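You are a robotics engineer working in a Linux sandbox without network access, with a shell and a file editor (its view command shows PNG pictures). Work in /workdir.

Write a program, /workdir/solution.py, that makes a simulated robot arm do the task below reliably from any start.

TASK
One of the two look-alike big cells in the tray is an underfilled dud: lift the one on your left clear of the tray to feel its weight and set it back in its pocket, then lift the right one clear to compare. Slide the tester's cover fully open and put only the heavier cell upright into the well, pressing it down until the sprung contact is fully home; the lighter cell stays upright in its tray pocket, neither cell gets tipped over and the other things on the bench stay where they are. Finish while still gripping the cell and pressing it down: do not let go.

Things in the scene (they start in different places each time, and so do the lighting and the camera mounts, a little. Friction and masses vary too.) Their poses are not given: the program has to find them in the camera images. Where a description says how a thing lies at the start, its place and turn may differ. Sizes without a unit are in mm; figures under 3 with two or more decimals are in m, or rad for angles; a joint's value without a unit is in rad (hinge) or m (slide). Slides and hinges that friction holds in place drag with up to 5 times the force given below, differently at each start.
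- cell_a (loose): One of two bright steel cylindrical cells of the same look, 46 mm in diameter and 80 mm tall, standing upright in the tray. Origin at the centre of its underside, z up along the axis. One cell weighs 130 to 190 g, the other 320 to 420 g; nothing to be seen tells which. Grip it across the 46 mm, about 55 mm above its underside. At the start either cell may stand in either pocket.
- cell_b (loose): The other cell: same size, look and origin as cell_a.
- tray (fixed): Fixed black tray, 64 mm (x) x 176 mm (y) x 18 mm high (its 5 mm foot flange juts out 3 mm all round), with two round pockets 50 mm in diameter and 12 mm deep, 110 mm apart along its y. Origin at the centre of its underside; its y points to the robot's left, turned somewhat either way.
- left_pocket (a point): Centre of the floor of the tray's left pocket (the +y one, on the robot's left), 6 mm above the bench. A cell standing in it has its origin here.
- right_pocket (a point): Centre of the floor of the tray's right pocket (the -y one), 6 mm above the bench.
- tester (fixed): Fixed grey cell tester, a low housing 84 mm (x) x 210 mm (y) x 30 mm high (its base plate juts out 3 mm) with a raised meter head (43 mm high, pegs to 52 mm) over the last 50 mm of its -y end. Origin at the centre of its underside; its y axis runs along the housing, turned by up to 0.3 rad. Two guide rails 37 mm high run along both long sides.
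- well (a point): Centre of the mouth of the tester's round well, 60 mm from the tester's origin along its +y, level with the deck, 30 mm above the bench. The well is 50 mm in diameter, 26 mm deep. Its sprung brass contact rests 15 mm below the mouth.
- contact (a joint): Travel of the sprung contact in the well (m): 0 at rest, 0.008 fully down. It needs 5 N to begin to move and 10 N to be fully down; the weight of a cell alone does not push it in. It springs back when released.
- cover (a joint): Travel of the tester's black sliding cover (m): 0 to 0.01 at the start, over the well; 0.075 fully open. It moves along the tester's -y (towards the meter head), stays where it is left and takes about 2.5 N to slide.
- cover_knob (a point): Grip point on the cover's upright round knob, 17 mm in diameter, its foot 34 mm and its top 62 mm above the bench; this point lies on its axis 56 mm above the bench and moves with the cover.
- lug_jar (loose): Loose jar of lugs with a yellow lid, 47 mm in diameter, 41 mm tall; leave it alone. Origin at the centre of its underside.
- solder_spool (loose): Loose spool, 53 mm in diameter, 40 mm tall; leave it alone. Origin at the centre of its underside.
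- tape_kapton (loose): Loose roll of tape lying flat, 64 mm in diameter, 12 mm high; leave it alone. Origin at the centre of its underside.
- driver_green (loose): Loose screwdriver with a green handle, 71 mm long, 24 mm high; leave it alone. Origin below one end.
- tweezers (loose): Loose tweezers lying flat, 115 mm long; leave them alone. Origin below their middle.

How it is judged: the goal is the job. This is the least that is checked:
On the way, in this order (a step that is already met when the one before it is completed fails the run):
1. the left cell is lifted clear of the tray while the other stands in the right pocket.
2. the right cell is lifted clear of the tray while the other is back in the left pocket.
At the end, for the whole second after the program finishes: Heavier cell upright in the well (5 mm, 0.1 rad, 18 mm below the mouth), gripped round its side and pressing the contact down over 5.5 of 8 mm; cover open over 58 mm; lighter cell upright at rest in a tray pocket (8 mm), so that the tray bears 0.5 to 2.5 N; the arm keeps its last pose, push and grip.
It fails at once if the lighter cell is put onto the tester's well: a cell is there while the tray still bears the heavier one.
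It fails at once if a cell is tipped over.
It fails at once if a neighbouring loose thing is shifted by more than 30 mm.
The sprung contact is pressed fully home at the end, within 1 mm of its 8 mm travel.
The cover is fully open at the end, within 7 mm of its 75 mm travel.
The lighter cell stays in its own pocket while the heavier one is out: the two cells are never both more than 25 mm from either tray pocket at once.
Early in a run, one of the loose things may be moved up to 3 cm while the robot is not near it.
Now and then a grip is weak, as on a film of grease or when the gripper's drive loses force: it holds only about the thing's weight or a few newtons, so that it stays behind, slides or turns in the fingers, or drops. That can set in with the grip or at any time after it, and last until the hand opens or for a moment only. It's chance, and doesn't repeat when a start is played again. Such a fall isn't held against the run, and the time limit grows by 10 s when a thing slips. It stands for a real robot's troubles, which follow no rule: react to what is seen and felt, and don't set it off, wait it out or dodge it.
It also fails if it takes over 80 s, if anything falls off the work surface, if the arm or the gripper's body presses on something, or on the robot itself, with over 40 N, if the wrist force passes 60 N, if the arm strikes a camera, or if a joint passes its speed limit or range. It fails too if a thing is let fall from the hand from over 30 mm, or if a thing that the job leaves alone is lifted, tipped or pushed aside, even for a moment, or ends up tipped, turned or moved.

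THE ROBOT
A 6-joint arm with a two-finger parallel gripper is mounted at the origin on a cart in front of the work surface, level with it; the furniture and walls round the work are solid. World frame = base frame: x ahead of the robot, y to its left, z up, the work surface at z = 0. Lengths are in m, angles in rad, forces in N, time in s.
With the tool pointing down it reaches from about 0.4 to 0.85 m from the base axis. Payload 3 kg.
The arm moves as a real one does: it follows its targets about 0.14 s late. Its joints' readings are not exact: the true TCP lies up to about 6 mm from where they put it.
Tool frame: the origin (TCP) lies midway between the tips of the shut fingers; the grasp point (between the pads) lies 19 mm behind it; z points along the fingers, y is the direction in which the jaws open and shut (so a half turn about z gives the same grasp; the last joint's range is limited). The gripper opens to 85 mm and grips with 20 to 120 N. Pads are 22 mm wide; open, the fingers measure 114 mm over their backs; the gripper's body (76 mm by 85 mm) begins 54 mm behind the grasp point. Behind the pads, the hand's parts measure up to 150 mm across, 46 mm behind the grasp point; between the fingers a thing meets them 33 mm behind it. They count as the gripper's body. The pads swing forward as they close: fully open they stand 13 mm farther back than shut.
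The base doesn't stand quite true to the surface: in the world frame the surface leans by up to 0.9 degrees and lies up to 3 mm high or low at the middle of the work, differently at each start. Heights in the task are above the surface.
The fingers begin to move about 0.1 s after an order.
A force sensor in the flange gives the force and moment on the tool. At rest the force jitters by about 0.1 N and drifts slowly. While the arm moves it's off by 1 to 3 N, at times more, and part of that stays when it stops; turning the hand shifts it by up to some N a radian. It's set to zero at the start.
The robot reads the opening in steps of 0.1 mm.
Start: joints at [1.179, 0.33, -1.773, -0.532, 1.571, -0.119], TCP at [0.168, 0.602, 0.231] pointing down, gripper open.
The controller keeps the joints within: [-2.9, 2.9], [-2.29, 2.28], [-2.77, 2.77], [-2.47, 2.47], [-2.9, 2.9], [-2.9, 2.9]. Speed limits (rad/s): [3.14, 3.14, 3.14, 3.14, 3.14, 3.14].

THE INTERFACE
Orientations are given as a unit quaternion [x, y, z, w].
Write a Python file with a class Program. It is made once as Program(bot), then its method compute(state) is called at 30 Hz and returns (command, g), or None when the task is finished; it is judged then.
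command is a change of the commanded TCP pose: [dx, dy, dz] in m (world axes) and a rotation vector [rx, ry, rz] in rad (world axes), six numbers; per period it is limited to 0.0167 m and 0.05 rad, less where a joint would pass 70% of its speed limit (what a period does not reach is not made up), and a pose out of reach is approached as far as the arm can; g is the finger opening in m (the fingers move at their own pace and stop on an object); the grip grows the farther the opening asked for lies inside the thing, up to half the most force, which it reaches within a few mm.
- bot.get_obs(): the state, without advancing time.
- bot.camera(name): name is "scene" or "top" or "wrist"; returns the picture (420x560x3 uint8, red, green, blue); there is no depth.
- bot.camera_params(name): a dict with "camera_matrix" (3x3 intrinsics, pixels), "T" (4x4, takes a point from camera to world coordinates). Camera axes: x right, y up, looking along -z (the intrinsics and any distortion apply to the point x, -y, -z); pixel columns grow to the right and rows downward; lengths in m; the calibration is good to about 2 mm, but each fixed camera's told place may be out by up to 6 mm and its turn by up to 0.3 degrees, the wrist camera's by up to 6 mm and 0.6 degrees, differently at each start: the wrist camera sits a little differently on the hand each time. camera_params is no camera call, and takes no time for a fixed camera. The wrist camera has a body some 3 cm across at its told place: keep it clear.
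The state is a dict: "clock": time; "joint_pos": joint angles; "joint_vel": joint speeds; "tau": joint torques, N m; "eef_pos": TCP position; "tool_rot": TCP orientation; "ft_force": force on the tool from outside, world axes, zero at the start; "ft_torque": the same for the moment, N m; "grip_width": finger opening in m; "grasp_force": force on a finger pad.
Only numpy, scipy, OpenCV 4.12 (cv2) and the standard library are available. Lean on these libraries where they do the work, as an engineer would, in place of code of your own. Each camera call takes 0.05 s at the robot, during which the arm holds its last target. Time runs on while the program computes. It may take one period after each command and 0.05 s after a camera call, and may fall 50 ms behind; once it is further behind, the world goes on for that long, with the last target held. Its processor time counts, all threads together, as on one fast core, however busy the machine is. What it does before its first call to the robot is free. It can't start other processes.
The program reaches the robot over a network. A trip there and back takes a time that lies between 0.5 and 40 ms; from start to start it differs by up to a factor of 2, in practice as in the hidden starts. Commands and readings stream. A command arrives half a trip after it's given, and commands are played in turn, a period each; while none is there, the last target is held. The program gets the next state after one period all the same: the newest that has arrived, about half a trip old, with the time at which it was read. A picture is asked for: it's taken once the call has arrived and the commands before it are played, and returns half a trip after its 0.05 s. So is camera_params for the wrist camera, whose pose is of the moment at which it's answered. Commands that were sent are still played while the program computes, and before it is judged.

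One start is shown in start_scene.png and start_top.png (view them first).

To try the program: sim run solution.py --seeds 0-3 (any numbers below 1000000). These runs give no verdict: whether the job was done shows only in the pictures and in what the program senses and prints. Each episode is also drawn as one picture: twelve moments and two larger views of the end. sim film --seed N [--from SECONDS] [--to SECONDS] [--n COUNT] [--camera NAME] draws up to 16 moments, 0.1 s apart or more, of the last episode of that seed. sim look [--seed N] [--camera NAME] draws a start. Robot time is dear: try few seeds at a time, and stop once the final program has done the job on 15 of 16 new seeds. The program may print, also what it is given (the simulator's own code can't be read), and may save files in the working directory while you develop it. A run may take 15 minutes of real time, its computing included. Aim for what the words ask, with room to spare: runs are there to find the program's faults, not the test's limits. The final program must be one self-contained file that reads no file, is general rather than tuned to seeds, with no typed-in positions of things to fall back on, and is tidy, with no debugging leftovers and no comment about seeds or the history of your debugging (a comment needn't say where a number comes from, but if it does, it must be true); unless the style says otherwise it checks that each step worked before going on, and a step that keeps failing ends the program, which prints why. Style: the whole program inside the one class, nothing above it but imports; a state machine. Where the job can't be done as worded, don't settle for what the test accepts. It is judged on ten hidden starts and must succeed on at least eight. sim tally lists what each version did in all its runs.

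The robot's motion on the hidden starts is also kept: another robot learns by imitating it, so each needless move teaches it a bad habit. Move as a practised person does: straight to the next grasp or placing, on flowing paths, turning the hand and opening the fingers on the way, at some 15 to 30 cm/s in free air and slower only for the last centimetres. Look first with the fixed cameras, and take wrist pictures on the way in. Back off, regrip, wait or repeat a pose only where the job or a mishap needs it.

View /workdir/start_scene.png

View /workdir/start_top.png

```bash
cd /workdir; ls -la; sim --help; sim run --help; sim look --help; sim film --help; nproc; python3 -c "import cv2,scipy,numpy;print(cv2.__version__,scipy.__version__,numpy.__version__)"
```

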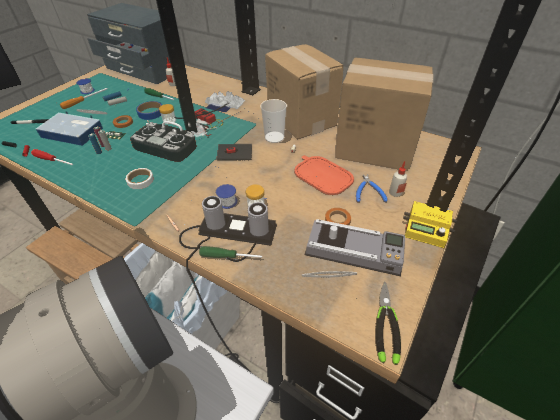

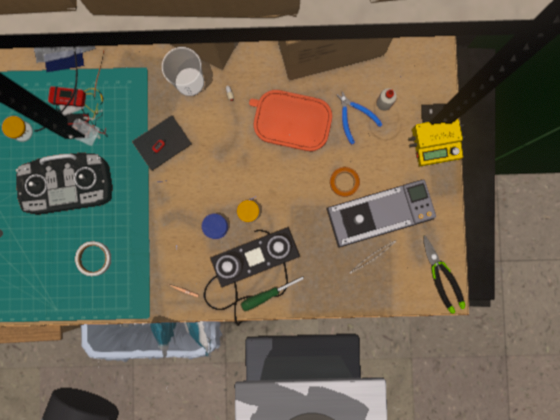

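```text
total 624
drwxr-xr-x  3 agent agent   4096 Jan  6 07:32 .
drwxr-xr-x 23 root  root    4096 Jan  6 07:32 ..
drwxr-xr-x  2 agent agent   4096 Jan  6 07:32 pics
-rw-r--r--  1 agent agent 332009 Jan  1  1970 start_scene.png
-rw-r--r--  1 agent agent 290473 Jan  1  1970 start_top.png
usage: sim [-h] {run,look,film,tally} ...

positional arguments:
  {run,look,film,tally}

options:
  -h, --help            show this help message and exit
usage: sim run [-h] [--seeds SEEDS] [--film] program

positional arguments:
  program

options:
  -h, --help     show this help message and exit
  --seeds SEEDS
  --film
usage: sim look [-h] [--seed SEED] [--camera CAMERA]

options:
  -h, --help       show this help message and exit
  --seed SEED
  --camera CAMERA
usage: sim film [-h] [--seed SEED] [--from START] [--to STOP] [--n N]
                [--camera CAMERA]

options:
  -h, --help       show this help message and exit
  --seed SEED
  --from START
  --to STOP
  --n N
  --camera CAMERA
4
4.12.0 1.16.1 2.3.5
```

```bash
cd /workdir; for s in 0 1 2 3; do for c in top scene wrist; do sim look --seed $s --camera $c; done; done; ls pics; sim tally
```

```text
picture: /workdir/pics/look_1.png
picture: /workdir/pics/look_2.png
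picture: /workdir/pics/look_3.png
picture: /workdir/pics/look_4.png
picture: /workdir/pics/look_5.png
picture: /workdir/pics/look_6.png
picture: /workdir/pics/look_7.png
picture: /workdir/pics/look_8.png
picture: /workdir/pics/look_9.png
picture: /workdir/pics/look_10.png
picture: /workdir/pics/look_11.png
picture: /workdir/pics/look_12.png
look_1.png
look_10.png
look_11.png
look_12.png
look_2.png
look_3.png
look_4.png
look_5.png
look_6.png
look_7.png
look_8.png
look_9.png
no runs yet
```

```bash
cd /workdir; python3 -c "
import cv2,numpy as np
r=[np.hstack([cv2.imread(f'pics/look_{3*i+j+1}.png') for j in range(3)]) for i in range(4)]
print(r[0].shape)
cv2.imwrite('m.png',np.vstack(r))"
```

View /workdir/m.png

```text
(420, 1680, 3)
```

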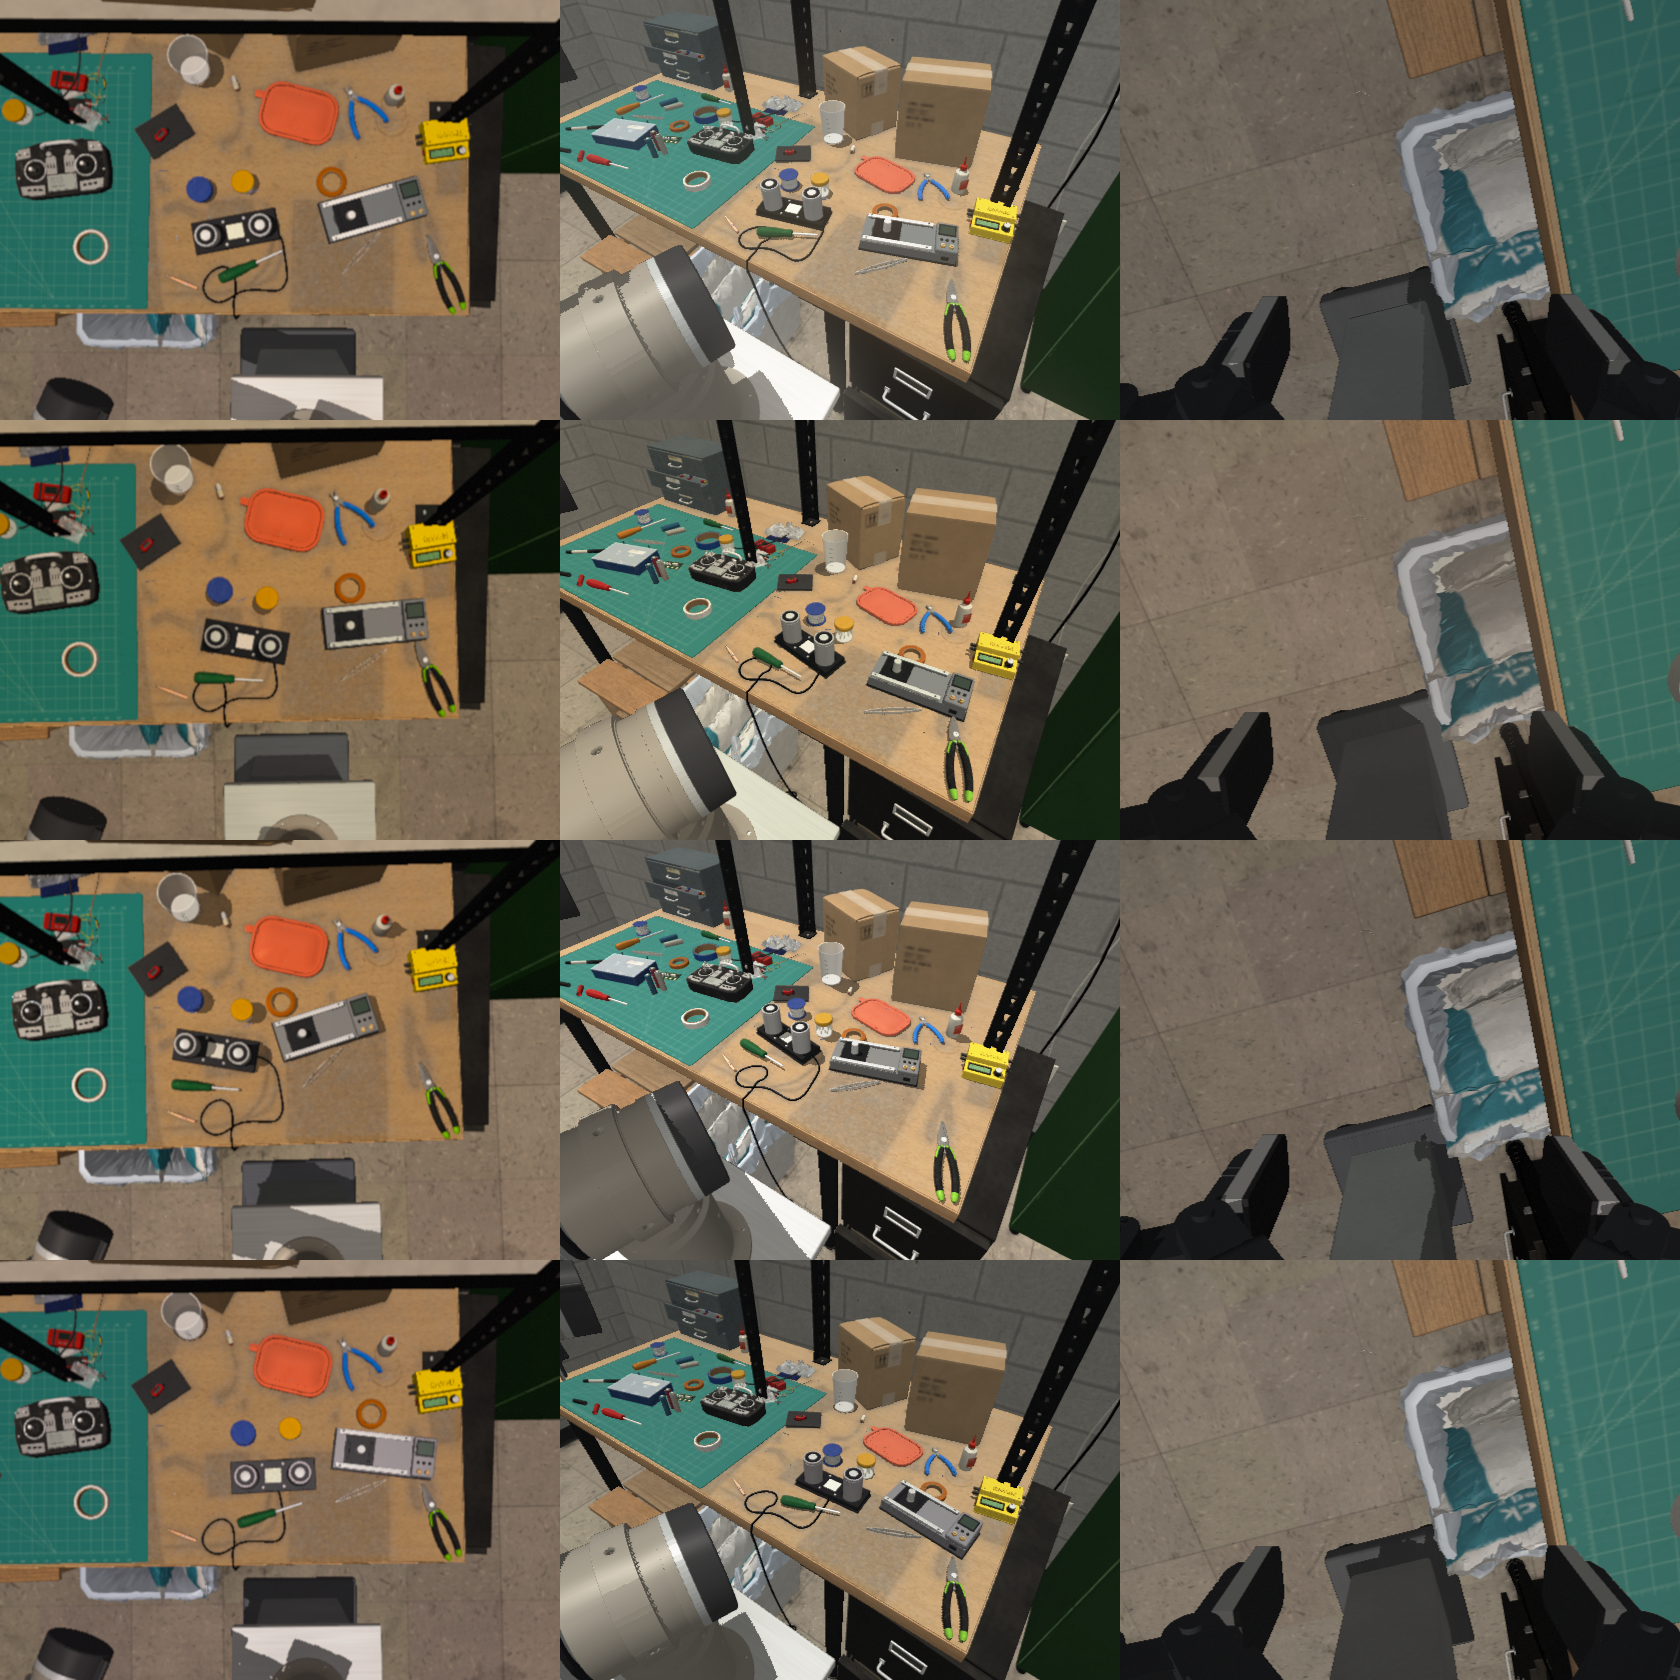

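```bash
cd /workdir; mkdir -p data; cat > probe0.py <<'E'
import numpy as np, pickle, time, os
class Program:
    def __init__(s,bot):
        s.bot=bot
    def compute(s,st):
        d={'st':st}
        for c in ('top','scene','wrist'):
            d[c]=(s.bot.camera(c),s.bot.camera_params(c))
        n=len([f for f in os.listdir('data') if f.startswith('s0_')])
        pickle.dump(d,open(f'data/s0_{int(time.time()*1000)%100000000}.pkl','wb'))
        np.set_printoptions(precision=4,suppress=True)
        print(st)
        for c in ('top','scene','wrist'): print(c,d[c][1])
        return None
E
time sim run probe0.py --seeds 0-1; ls data
```

```text
seed 0: ran (1.49 s)
  peaks (forces smoothed over 0.04 s; joint_speed as a share of its limit): {'wrist_N': 0.02, 'joint_speed': 0.0}
  printed:
    {'clock': 0.0, 'joint_pos': array([ 1.179 ,  0.3304, -1.7733, -0.5317,  1.5708, -0.119 ]), 'joint_vel': array([ 0.0019, -0.0011, -0.0039, -0.0017, -0.0029, -0.0002]), 'tau': array([ -0.0671, -49.4859,  23.0078,  -5.6487,  -0.0046,   0.0051]), 'eef_pos': array([0.1683, 0.6017, 0.2307]), 'tool_rot': array([ 0.7967,  0.6044, -0.0005,  0.0003]), 'ft_force': array([0., 0., 0.]), 'ft_torque': array([-0.    , -0.0005,  0.0003]), 'grasp_force': 0.0, 'grip_width': 0.085436}
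    top {'camera_matrix': array([[648.2245,   0.    , 280.6374],
           [  0.    , 648.2245, 209.8335],
           [  0.    ,   0.    ,   1.    ]]), 'T': array([[ 0.0027,  0.9982, -0.0603,  0.4206],
           [-1.    ,  0.0023, -0.0069,  0.0479],
           [-0.0068,  0.0603,  0.9982,  1.3797],
           [ 0.    ,  0.    ,  0.    ,  1.    ]])}
    scene {'camera_matrix': array([[358.3701,   0.    , 279.661 ],
           [  0.    , 358.3701, 207.6138],
           [  0.    ,   0.    ,   1.    ]]), 'T': array([[ 0.4991,  0.6021, -0.6232, -0.0454],
           [-0.8659,  0.3195, -0.3848, -0.2944],
           [-0.0327,  0.7317,  0.6808,  0.631 ],
           [ 0.    ,  0.    ,  0.    ,  1.    ]])}
    wrist {'camera_matrix': array([[436.1751,   0.    , 279.0019],
           [  0.    , 436.1751, 207.5602],
           [  0.    ,   0.    ,   1.    ]]), 'T': array([[ 0.963 ,  0.2578,  0.079 ,  0.1838],
           [-0.2696,  0.9211,  0.2807,  0.6737],
           [-0.0004, -0.2916,  0.9565,  0.3725],
           [ 0.    ,  0.    ,  0.    ,  1.    ]])}
seed 1: ran (1.49 s)
  peaks (forces smoothed over 0.04 s; joint_speed as a share of its limit): {'wrist_N': 0.03, 'joint_speed': 0.0}
  printed:
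    {'clock': 0.0, 'joint_pos': array([ 1.1792,  0.3304, -1.7733, -0.5317,  1.5708, -0.119 ]), 'joint_vel': array([-0.0003,  0.0009, -0.0032, -0.0005,  0.0037,  0.0034]), 'tau': array([ -0.4688, -49.0709,  28.2552,  -5.6573,   0.0018,   0.0117]), 'eef_pos': array([0.1682, 0.6017, 0.2307]), 'tool_rot': array([ 0.7966,  0.6045, -0.0005,  0.0003]), 'ft_force': array([0., 0., 0.]), 'ft_torque': array([0.0059, 0.004 , 0.0022]), 'grasp_force': 0.0, 'grip_width': 0.085436}
    top {'camera_matrix': array([[648.2245,   0.    , 280.6374],
           [  0.    , 648.2245, 209.8335],
           [  0.    ,   0.    ,   1.    ]]), 'T': array([[-0.0192,  0.9995, -0.0235,  0.4371],
           [-0.9998, -0.0191,  0.0074,  0.0499],
           [ 0.0069,  0.0237,  0.9997,  1.3731],
           [ 0.    ,  0.    ,  0.    ,  1.    ]])}
    scene {'camera_matrix': array([[358.3701,   0.    , 279.661 ],
           [  0.    , 358.3701, 207.6138],
           [  0.    ,   0.    ,   1.    ]]), 'T': array([[ 0.5118,  0.5902, -0.6243, -0.0215],
           [-0.8591,  0.3434, -0.3795, -0.2702],
           [-0.0096,  0.7306,  0.6828,  0.6401],
           [ 0.    ,  0.    ,  0.    ,  1.    ]])}
    wrist {'camera_matrix': array([[436.1751,   0.    , 279.0019],
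           [  0.    , 436.1751, 207.5602],
           [  0.    ,   0.    ,   1.    ]]), 'T': array([[ 0.963 ,  0.2576,  0.079 ,  0.1837],
           [-0.2695,  0.9212,  0.2807,  0.6738],
           [-0.0004, -0.2916,  0.9565,  0.3725],
           [ 0.    ,  0.    ,  0.    ,  1.    ]])}
2 run
s0_20797297.pkl
s0_20797519.pkl

real	0m4.764s
user	0m0.035s
sys	0m0.008s
```

```bash
cd /workdir; python3 -c "
import cv2,numpy as np
r=[cv2.resize(cv2.imread(f'pics/look_{3*i+1}.png')[150:280,160:450],None,fx=3.2,fy=3.2,interpolation=cv2.INTER_CUBIC) for i in range(4)]
s=[cv2.resize(cv2.imread(f'pics/look_{3*i+2}.png')[160:290,160:450],None,fx=3.2,fy=3.2,interpolation=cv2.INTER_CUBIC) for i in range(4)]
cv2.imwrite('m.png',np.hstack([np.vstack(r),np.vstack(s)]))"
```

View /workdir/m.png

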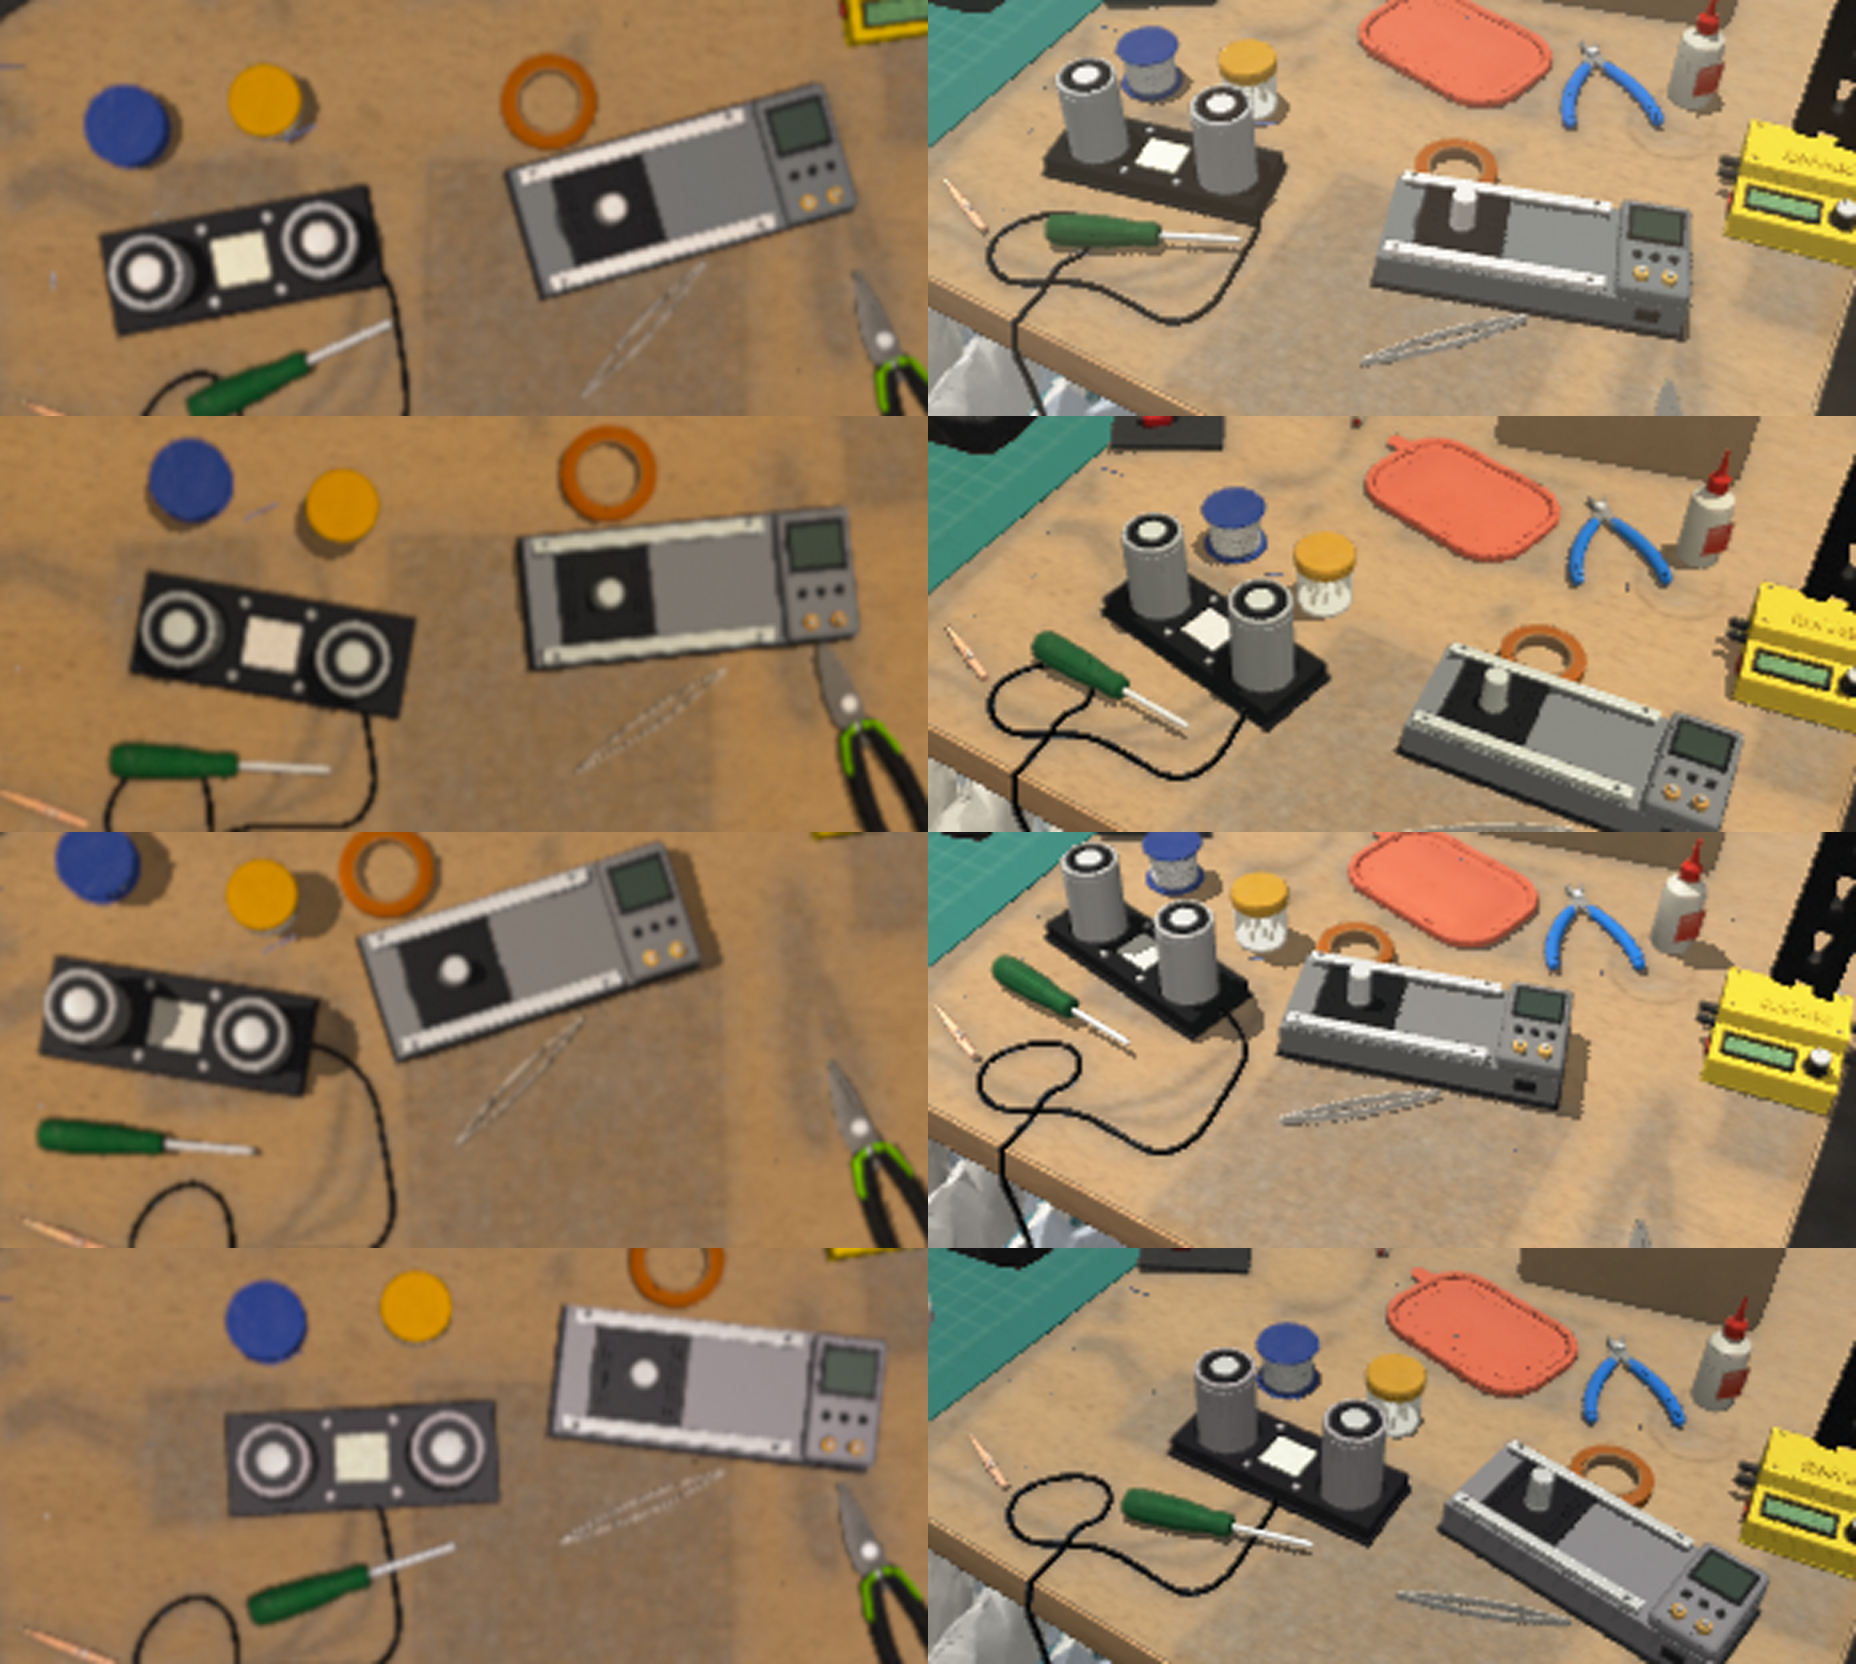

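```bash
cd /workdir; cat > dev.py <<'E'
import numpy as np, cv2, pickle, glob
np.set_printoptions(precision=4,suppress=True,linewidth=160)
def proj(cam,P):
    T=cam['T'];q=(np.asarray(P)-T[:3,3])@T[:3,:3]*[1,-1,-1]
    u=q@cam['camera_matrix'].T
    return u[...,:2]/u[...,2:]
def rect(img,cam,c,yaw,half,z,res):
    a=np.arange(-half[0],half[0]+res/2,res);b=np.arange(-half[1],half[1]+res/2,res)
    A,B=np.meshgrid(a,b,indexing='ij')
    P=np.stack([c[0]+np.cos(yaw)*A-np.sin(yaw)*B,c[1]+np.sin(yaw)*A+np.cos(yaw)*B,0*A+z],-1)
    u=proj(cam,P).astype(np.float32)
    return cv2.remap(img,u,None,cv2.INTER_CUBIC)
E
cat > t1.py <<'E'
from dev import *
D=[pickle.load(open(f,'rb')) for f in sorted(glob.glob('data/s0_*'))]
o=[rect(*d['top'],(.55,0),0,(.2,.3),.035,.001) for d in D]
cv2.imwrite('m.png',cv2.resize(np.hstack(o)[...,::-1],None,fx=1.5,fy=1.5))
E
python3 t1.py
```

View /workdir/m.png

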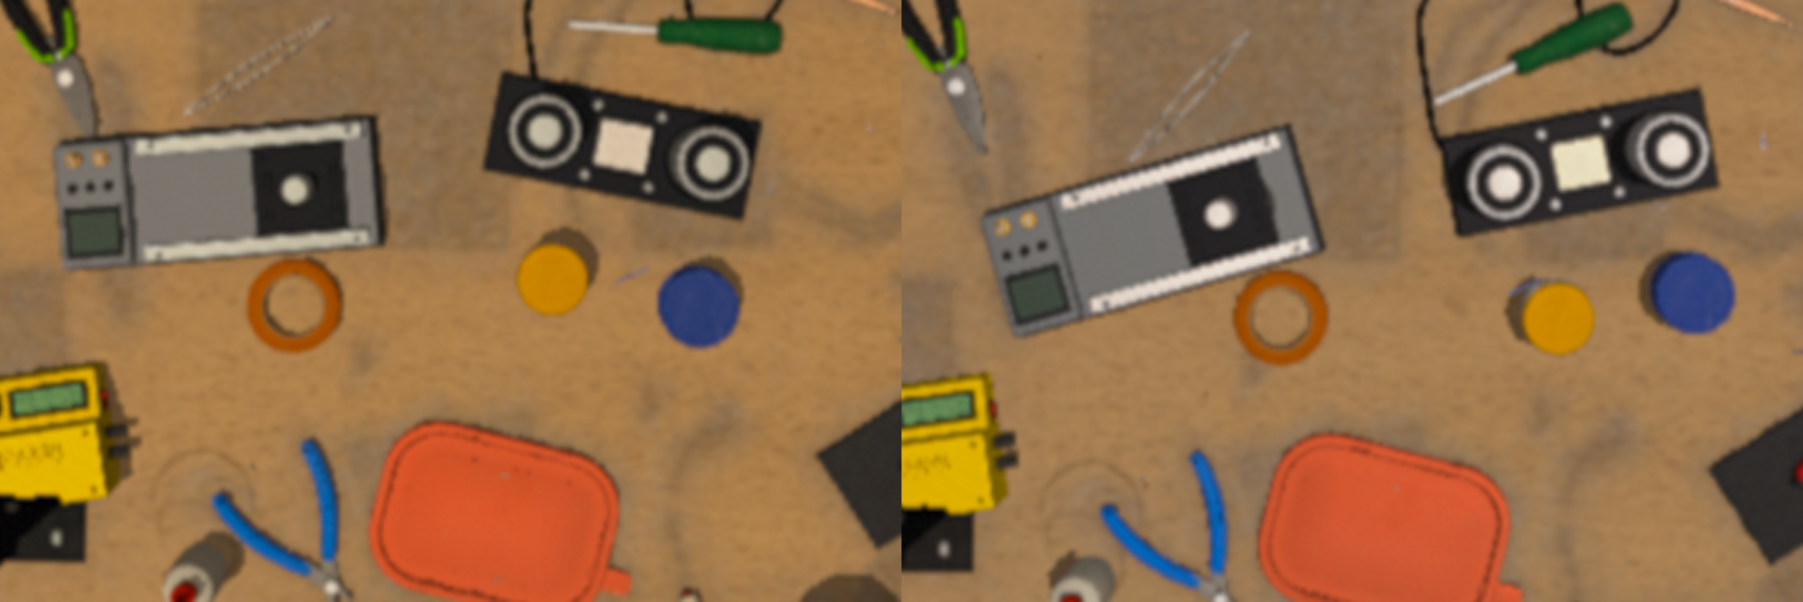

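```bash
cd /workdir; cat > probe1.py <<'E'
import numpy as np, cv2, pickle, time
from scipy.spatial.transform import Rotation as R
def proj(cam,P):
    T=cam['T'];q=(np.asarray(P)-T[:3,3])@T[:3,:3]*[1,-1,-1]
    u=q@cam['camera_matrix'].T
    return u[...,:2]/u[...,2:]
def plan(img,cam,z):
    X,Y=np.meshgrid(np.arange(.3,.8,.002),np.arange(-.45,.45,.002),indexing='ij')
    return cv2.remap(img.min(2).astype(np.float32),proj(cam,np.stack([X,Y,0*X+z],-1)).astype(np.float32),None,cv2.INTER_LINEAR),X,Y
def search(img,cam,z,half,paint):
    im,X,Y=plan(img,cam,z);best=(-1,)
    A,B=np.meshgrid(np.arange(-half[0],half[0]+1,2),np.arange(-half[1],half[1]+1,2),indexing='ij')
    for yaw in np.arange(-.5,.51,.04):
        t=paint(np.cos(yaw)*A+np.sin(yaw)*B,-np.sin(yaw)*A+np.cos(yaw)*B).astype(np.float32)
        t=cv2.GaussianBlur(t,(0,0),.8)
        r=cv2.matchTemplate(im,t,cv2.TM_CCOEFF_NORMED);i,j=np.unravel_index(r.argmax(),r.shape)
        if r[i,j]>best[0]: best=(r[i,j],np.array([X[i+half[0]//2,0],Y[0,j+half[1]//2]]),yaw)
    return best
def cells(a,b):
    r=np.hypot(a,abs(b)-55)
    return np.select([r<10.5,r<18,r<23,(abs(a)<32)&(abs(b)<88)],[1,.1,.7,.15],.35)
def tester(a,b):
    return np.select([np.hypot(a,b-55)<8.5,(abs(abs(a)-35)<5)&(b>-50)&(b<100),(abs(a)<30)&(abs(b-55)<30),(abs(a)<42)&(abs(b)<105)],[1,1,.15,.5],.35)
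class Program:
    def __init__(s,bot):
        s.bot=bot;s.gen=s.run();s.log=[];s.pics=[];s.g=.085
    def compute(s,st):
        s.st=st;s.log.append(st)
        r=next(s.gen,None)
        if r is None: pickle.dump((s.log,s.pics),open(f'data/p1_{int(time.time())}.pkl','wb'))
        return r
    def move(s,p,yaw,T):
        d=np.r_[np.array(p)-s.p,0,0,yaw-s.yaw];s.p=np.array(p);s.yaw=yaw
        u=np.linspace(0,1,int(T*30)+1);w=np.diff(u**3*(10-15*u+6*u*u))
        for k in w: yield d*k,s.g
    def wait(s,T):
        for k in range(int(T*30)): yield np.zeros(6),s.g
    def pic(s,tag,c='wrist'):
        a=s.bot.get_obs();im=s.bot.camera(c);b=s.bot.get_obs();p=s.bot.camera_params(c);e=s.bot.get_obs()
        print(tag,a['clock'],b['clock'],e['clock'])
        s.pics.append((tag,im,p,b))
    def run(s):
        s.p=s.st['eef_pos'].copy();M=R.from_quat(s.st['tool_rot']).as_matrix();s.yaw=np.arctan2(M[1,0],M[0,0])
        s.pic('start');s.pic('top','top');_,im,cam,_=s.pics[-1]
        a=search(im,cam,.086,(56,96),cells);b=search(im,cam,.037,(70,116),tester);print(a,b)
        ax=lambda y:np.array([-np.sin(y),np.cos(y)])
        L=a[1]+.055*ax(a[2]);K=b[1]+.055*ax(b[2])
        yield from s.move([*L,.17],a[2],2.5);yield from s.wait(.5);s.pic('L170')
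        yield from s.move([*L,.11],a[2],.7);yield from s.wait(.5);s.pic('L110')
        yield from s.move([*L,.15],a[2],.6);yield from s.wait(.7)
        yield from s.move([*L,.11],a[2],.6);yield from s.wait(.7)
        yield from s.move([*L,.15],a[2],.6);yield from s.wait(.7)
        yield from s.move([*K,.14],b[2],1.5);yield from s.wait(.5);s.pic('K140')
        s.g=.045
        yield from s.move([*K,.085],b[2],.7);yield from s.wait(.5);s.pic('K85')
        s.g=0
        yield from s.wait(.8);s.pic('shut')
E
sim run probe1.py --seeds 0-1
cat > t2.py <<'E'
from dev import *
import matplotlib; 
E
python3 -c "import matplotlib; print('mpl')"
```

```text
seed 0: ran (13.98 s, 0.09 s of it while the program computed)
  peaks (forces smoothed over 0.04 s; joint_speed as a share of its limit): {'wrist_N': 1.11, 'joint_speed': 0.27}
  printed:
    start 0.0 0.0583 0.0667
    top 0.0667 0.1333 0.1333
    (np.float32(0.57225937), array([0.458, 0.154]), np.float64(0.17999999999999972)) (np.float32(0.8689481), array([ 0.506, -0.14 ]), np.float64(0.25999999999999956))
    L170 3.225 3.2917 3.3
    L110 4.5 4.5583 4.5667
    K140 10.4667 10.525 10.5417
    K85 11.7417 11.8083 11.8167
    shut 12.6167 12.675 12.6833
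seed 1: ran (13.97 s, 0.07 s of it while the program computed)
  peaks (forces smoothed over 0.04 s; joint_speed as a share of its limit): {'wrist_N': 1.07, 'joint_speed': 0.33}
  printed:
    start 0.0 0.0583 0.075
    top 0.075 0.1333 0.1333
    (np.float32(0.5751683), array([0.448, 0.116]), np.float64(-0.18000000000000016)) (np.float32(0.8290506), array([ 0.48 , -0.156]), np.float64(0.09999999999999964))
    L170 3.2 3.2667 3.275
    L110 4.475 4.5417 4.55
    K140 10.45 10.5167 10.525
    K85 11.725 11.7917 11.8
    shut 12.6 12.6667 12.675
seed 0 drawn, picture: /workdir/pics/film_4_0.png
seed 1 drawn, picture: /workdir/pics/film_4_1.png
2 run
Traceback (most recent call last):
  File "<string>", line 1, in <module>
    import matplotlib; print('mpl')
    ^^^^^^^^^^^^^^^^^
ModuleNotFoundError: No module named 'matplotlib'
```

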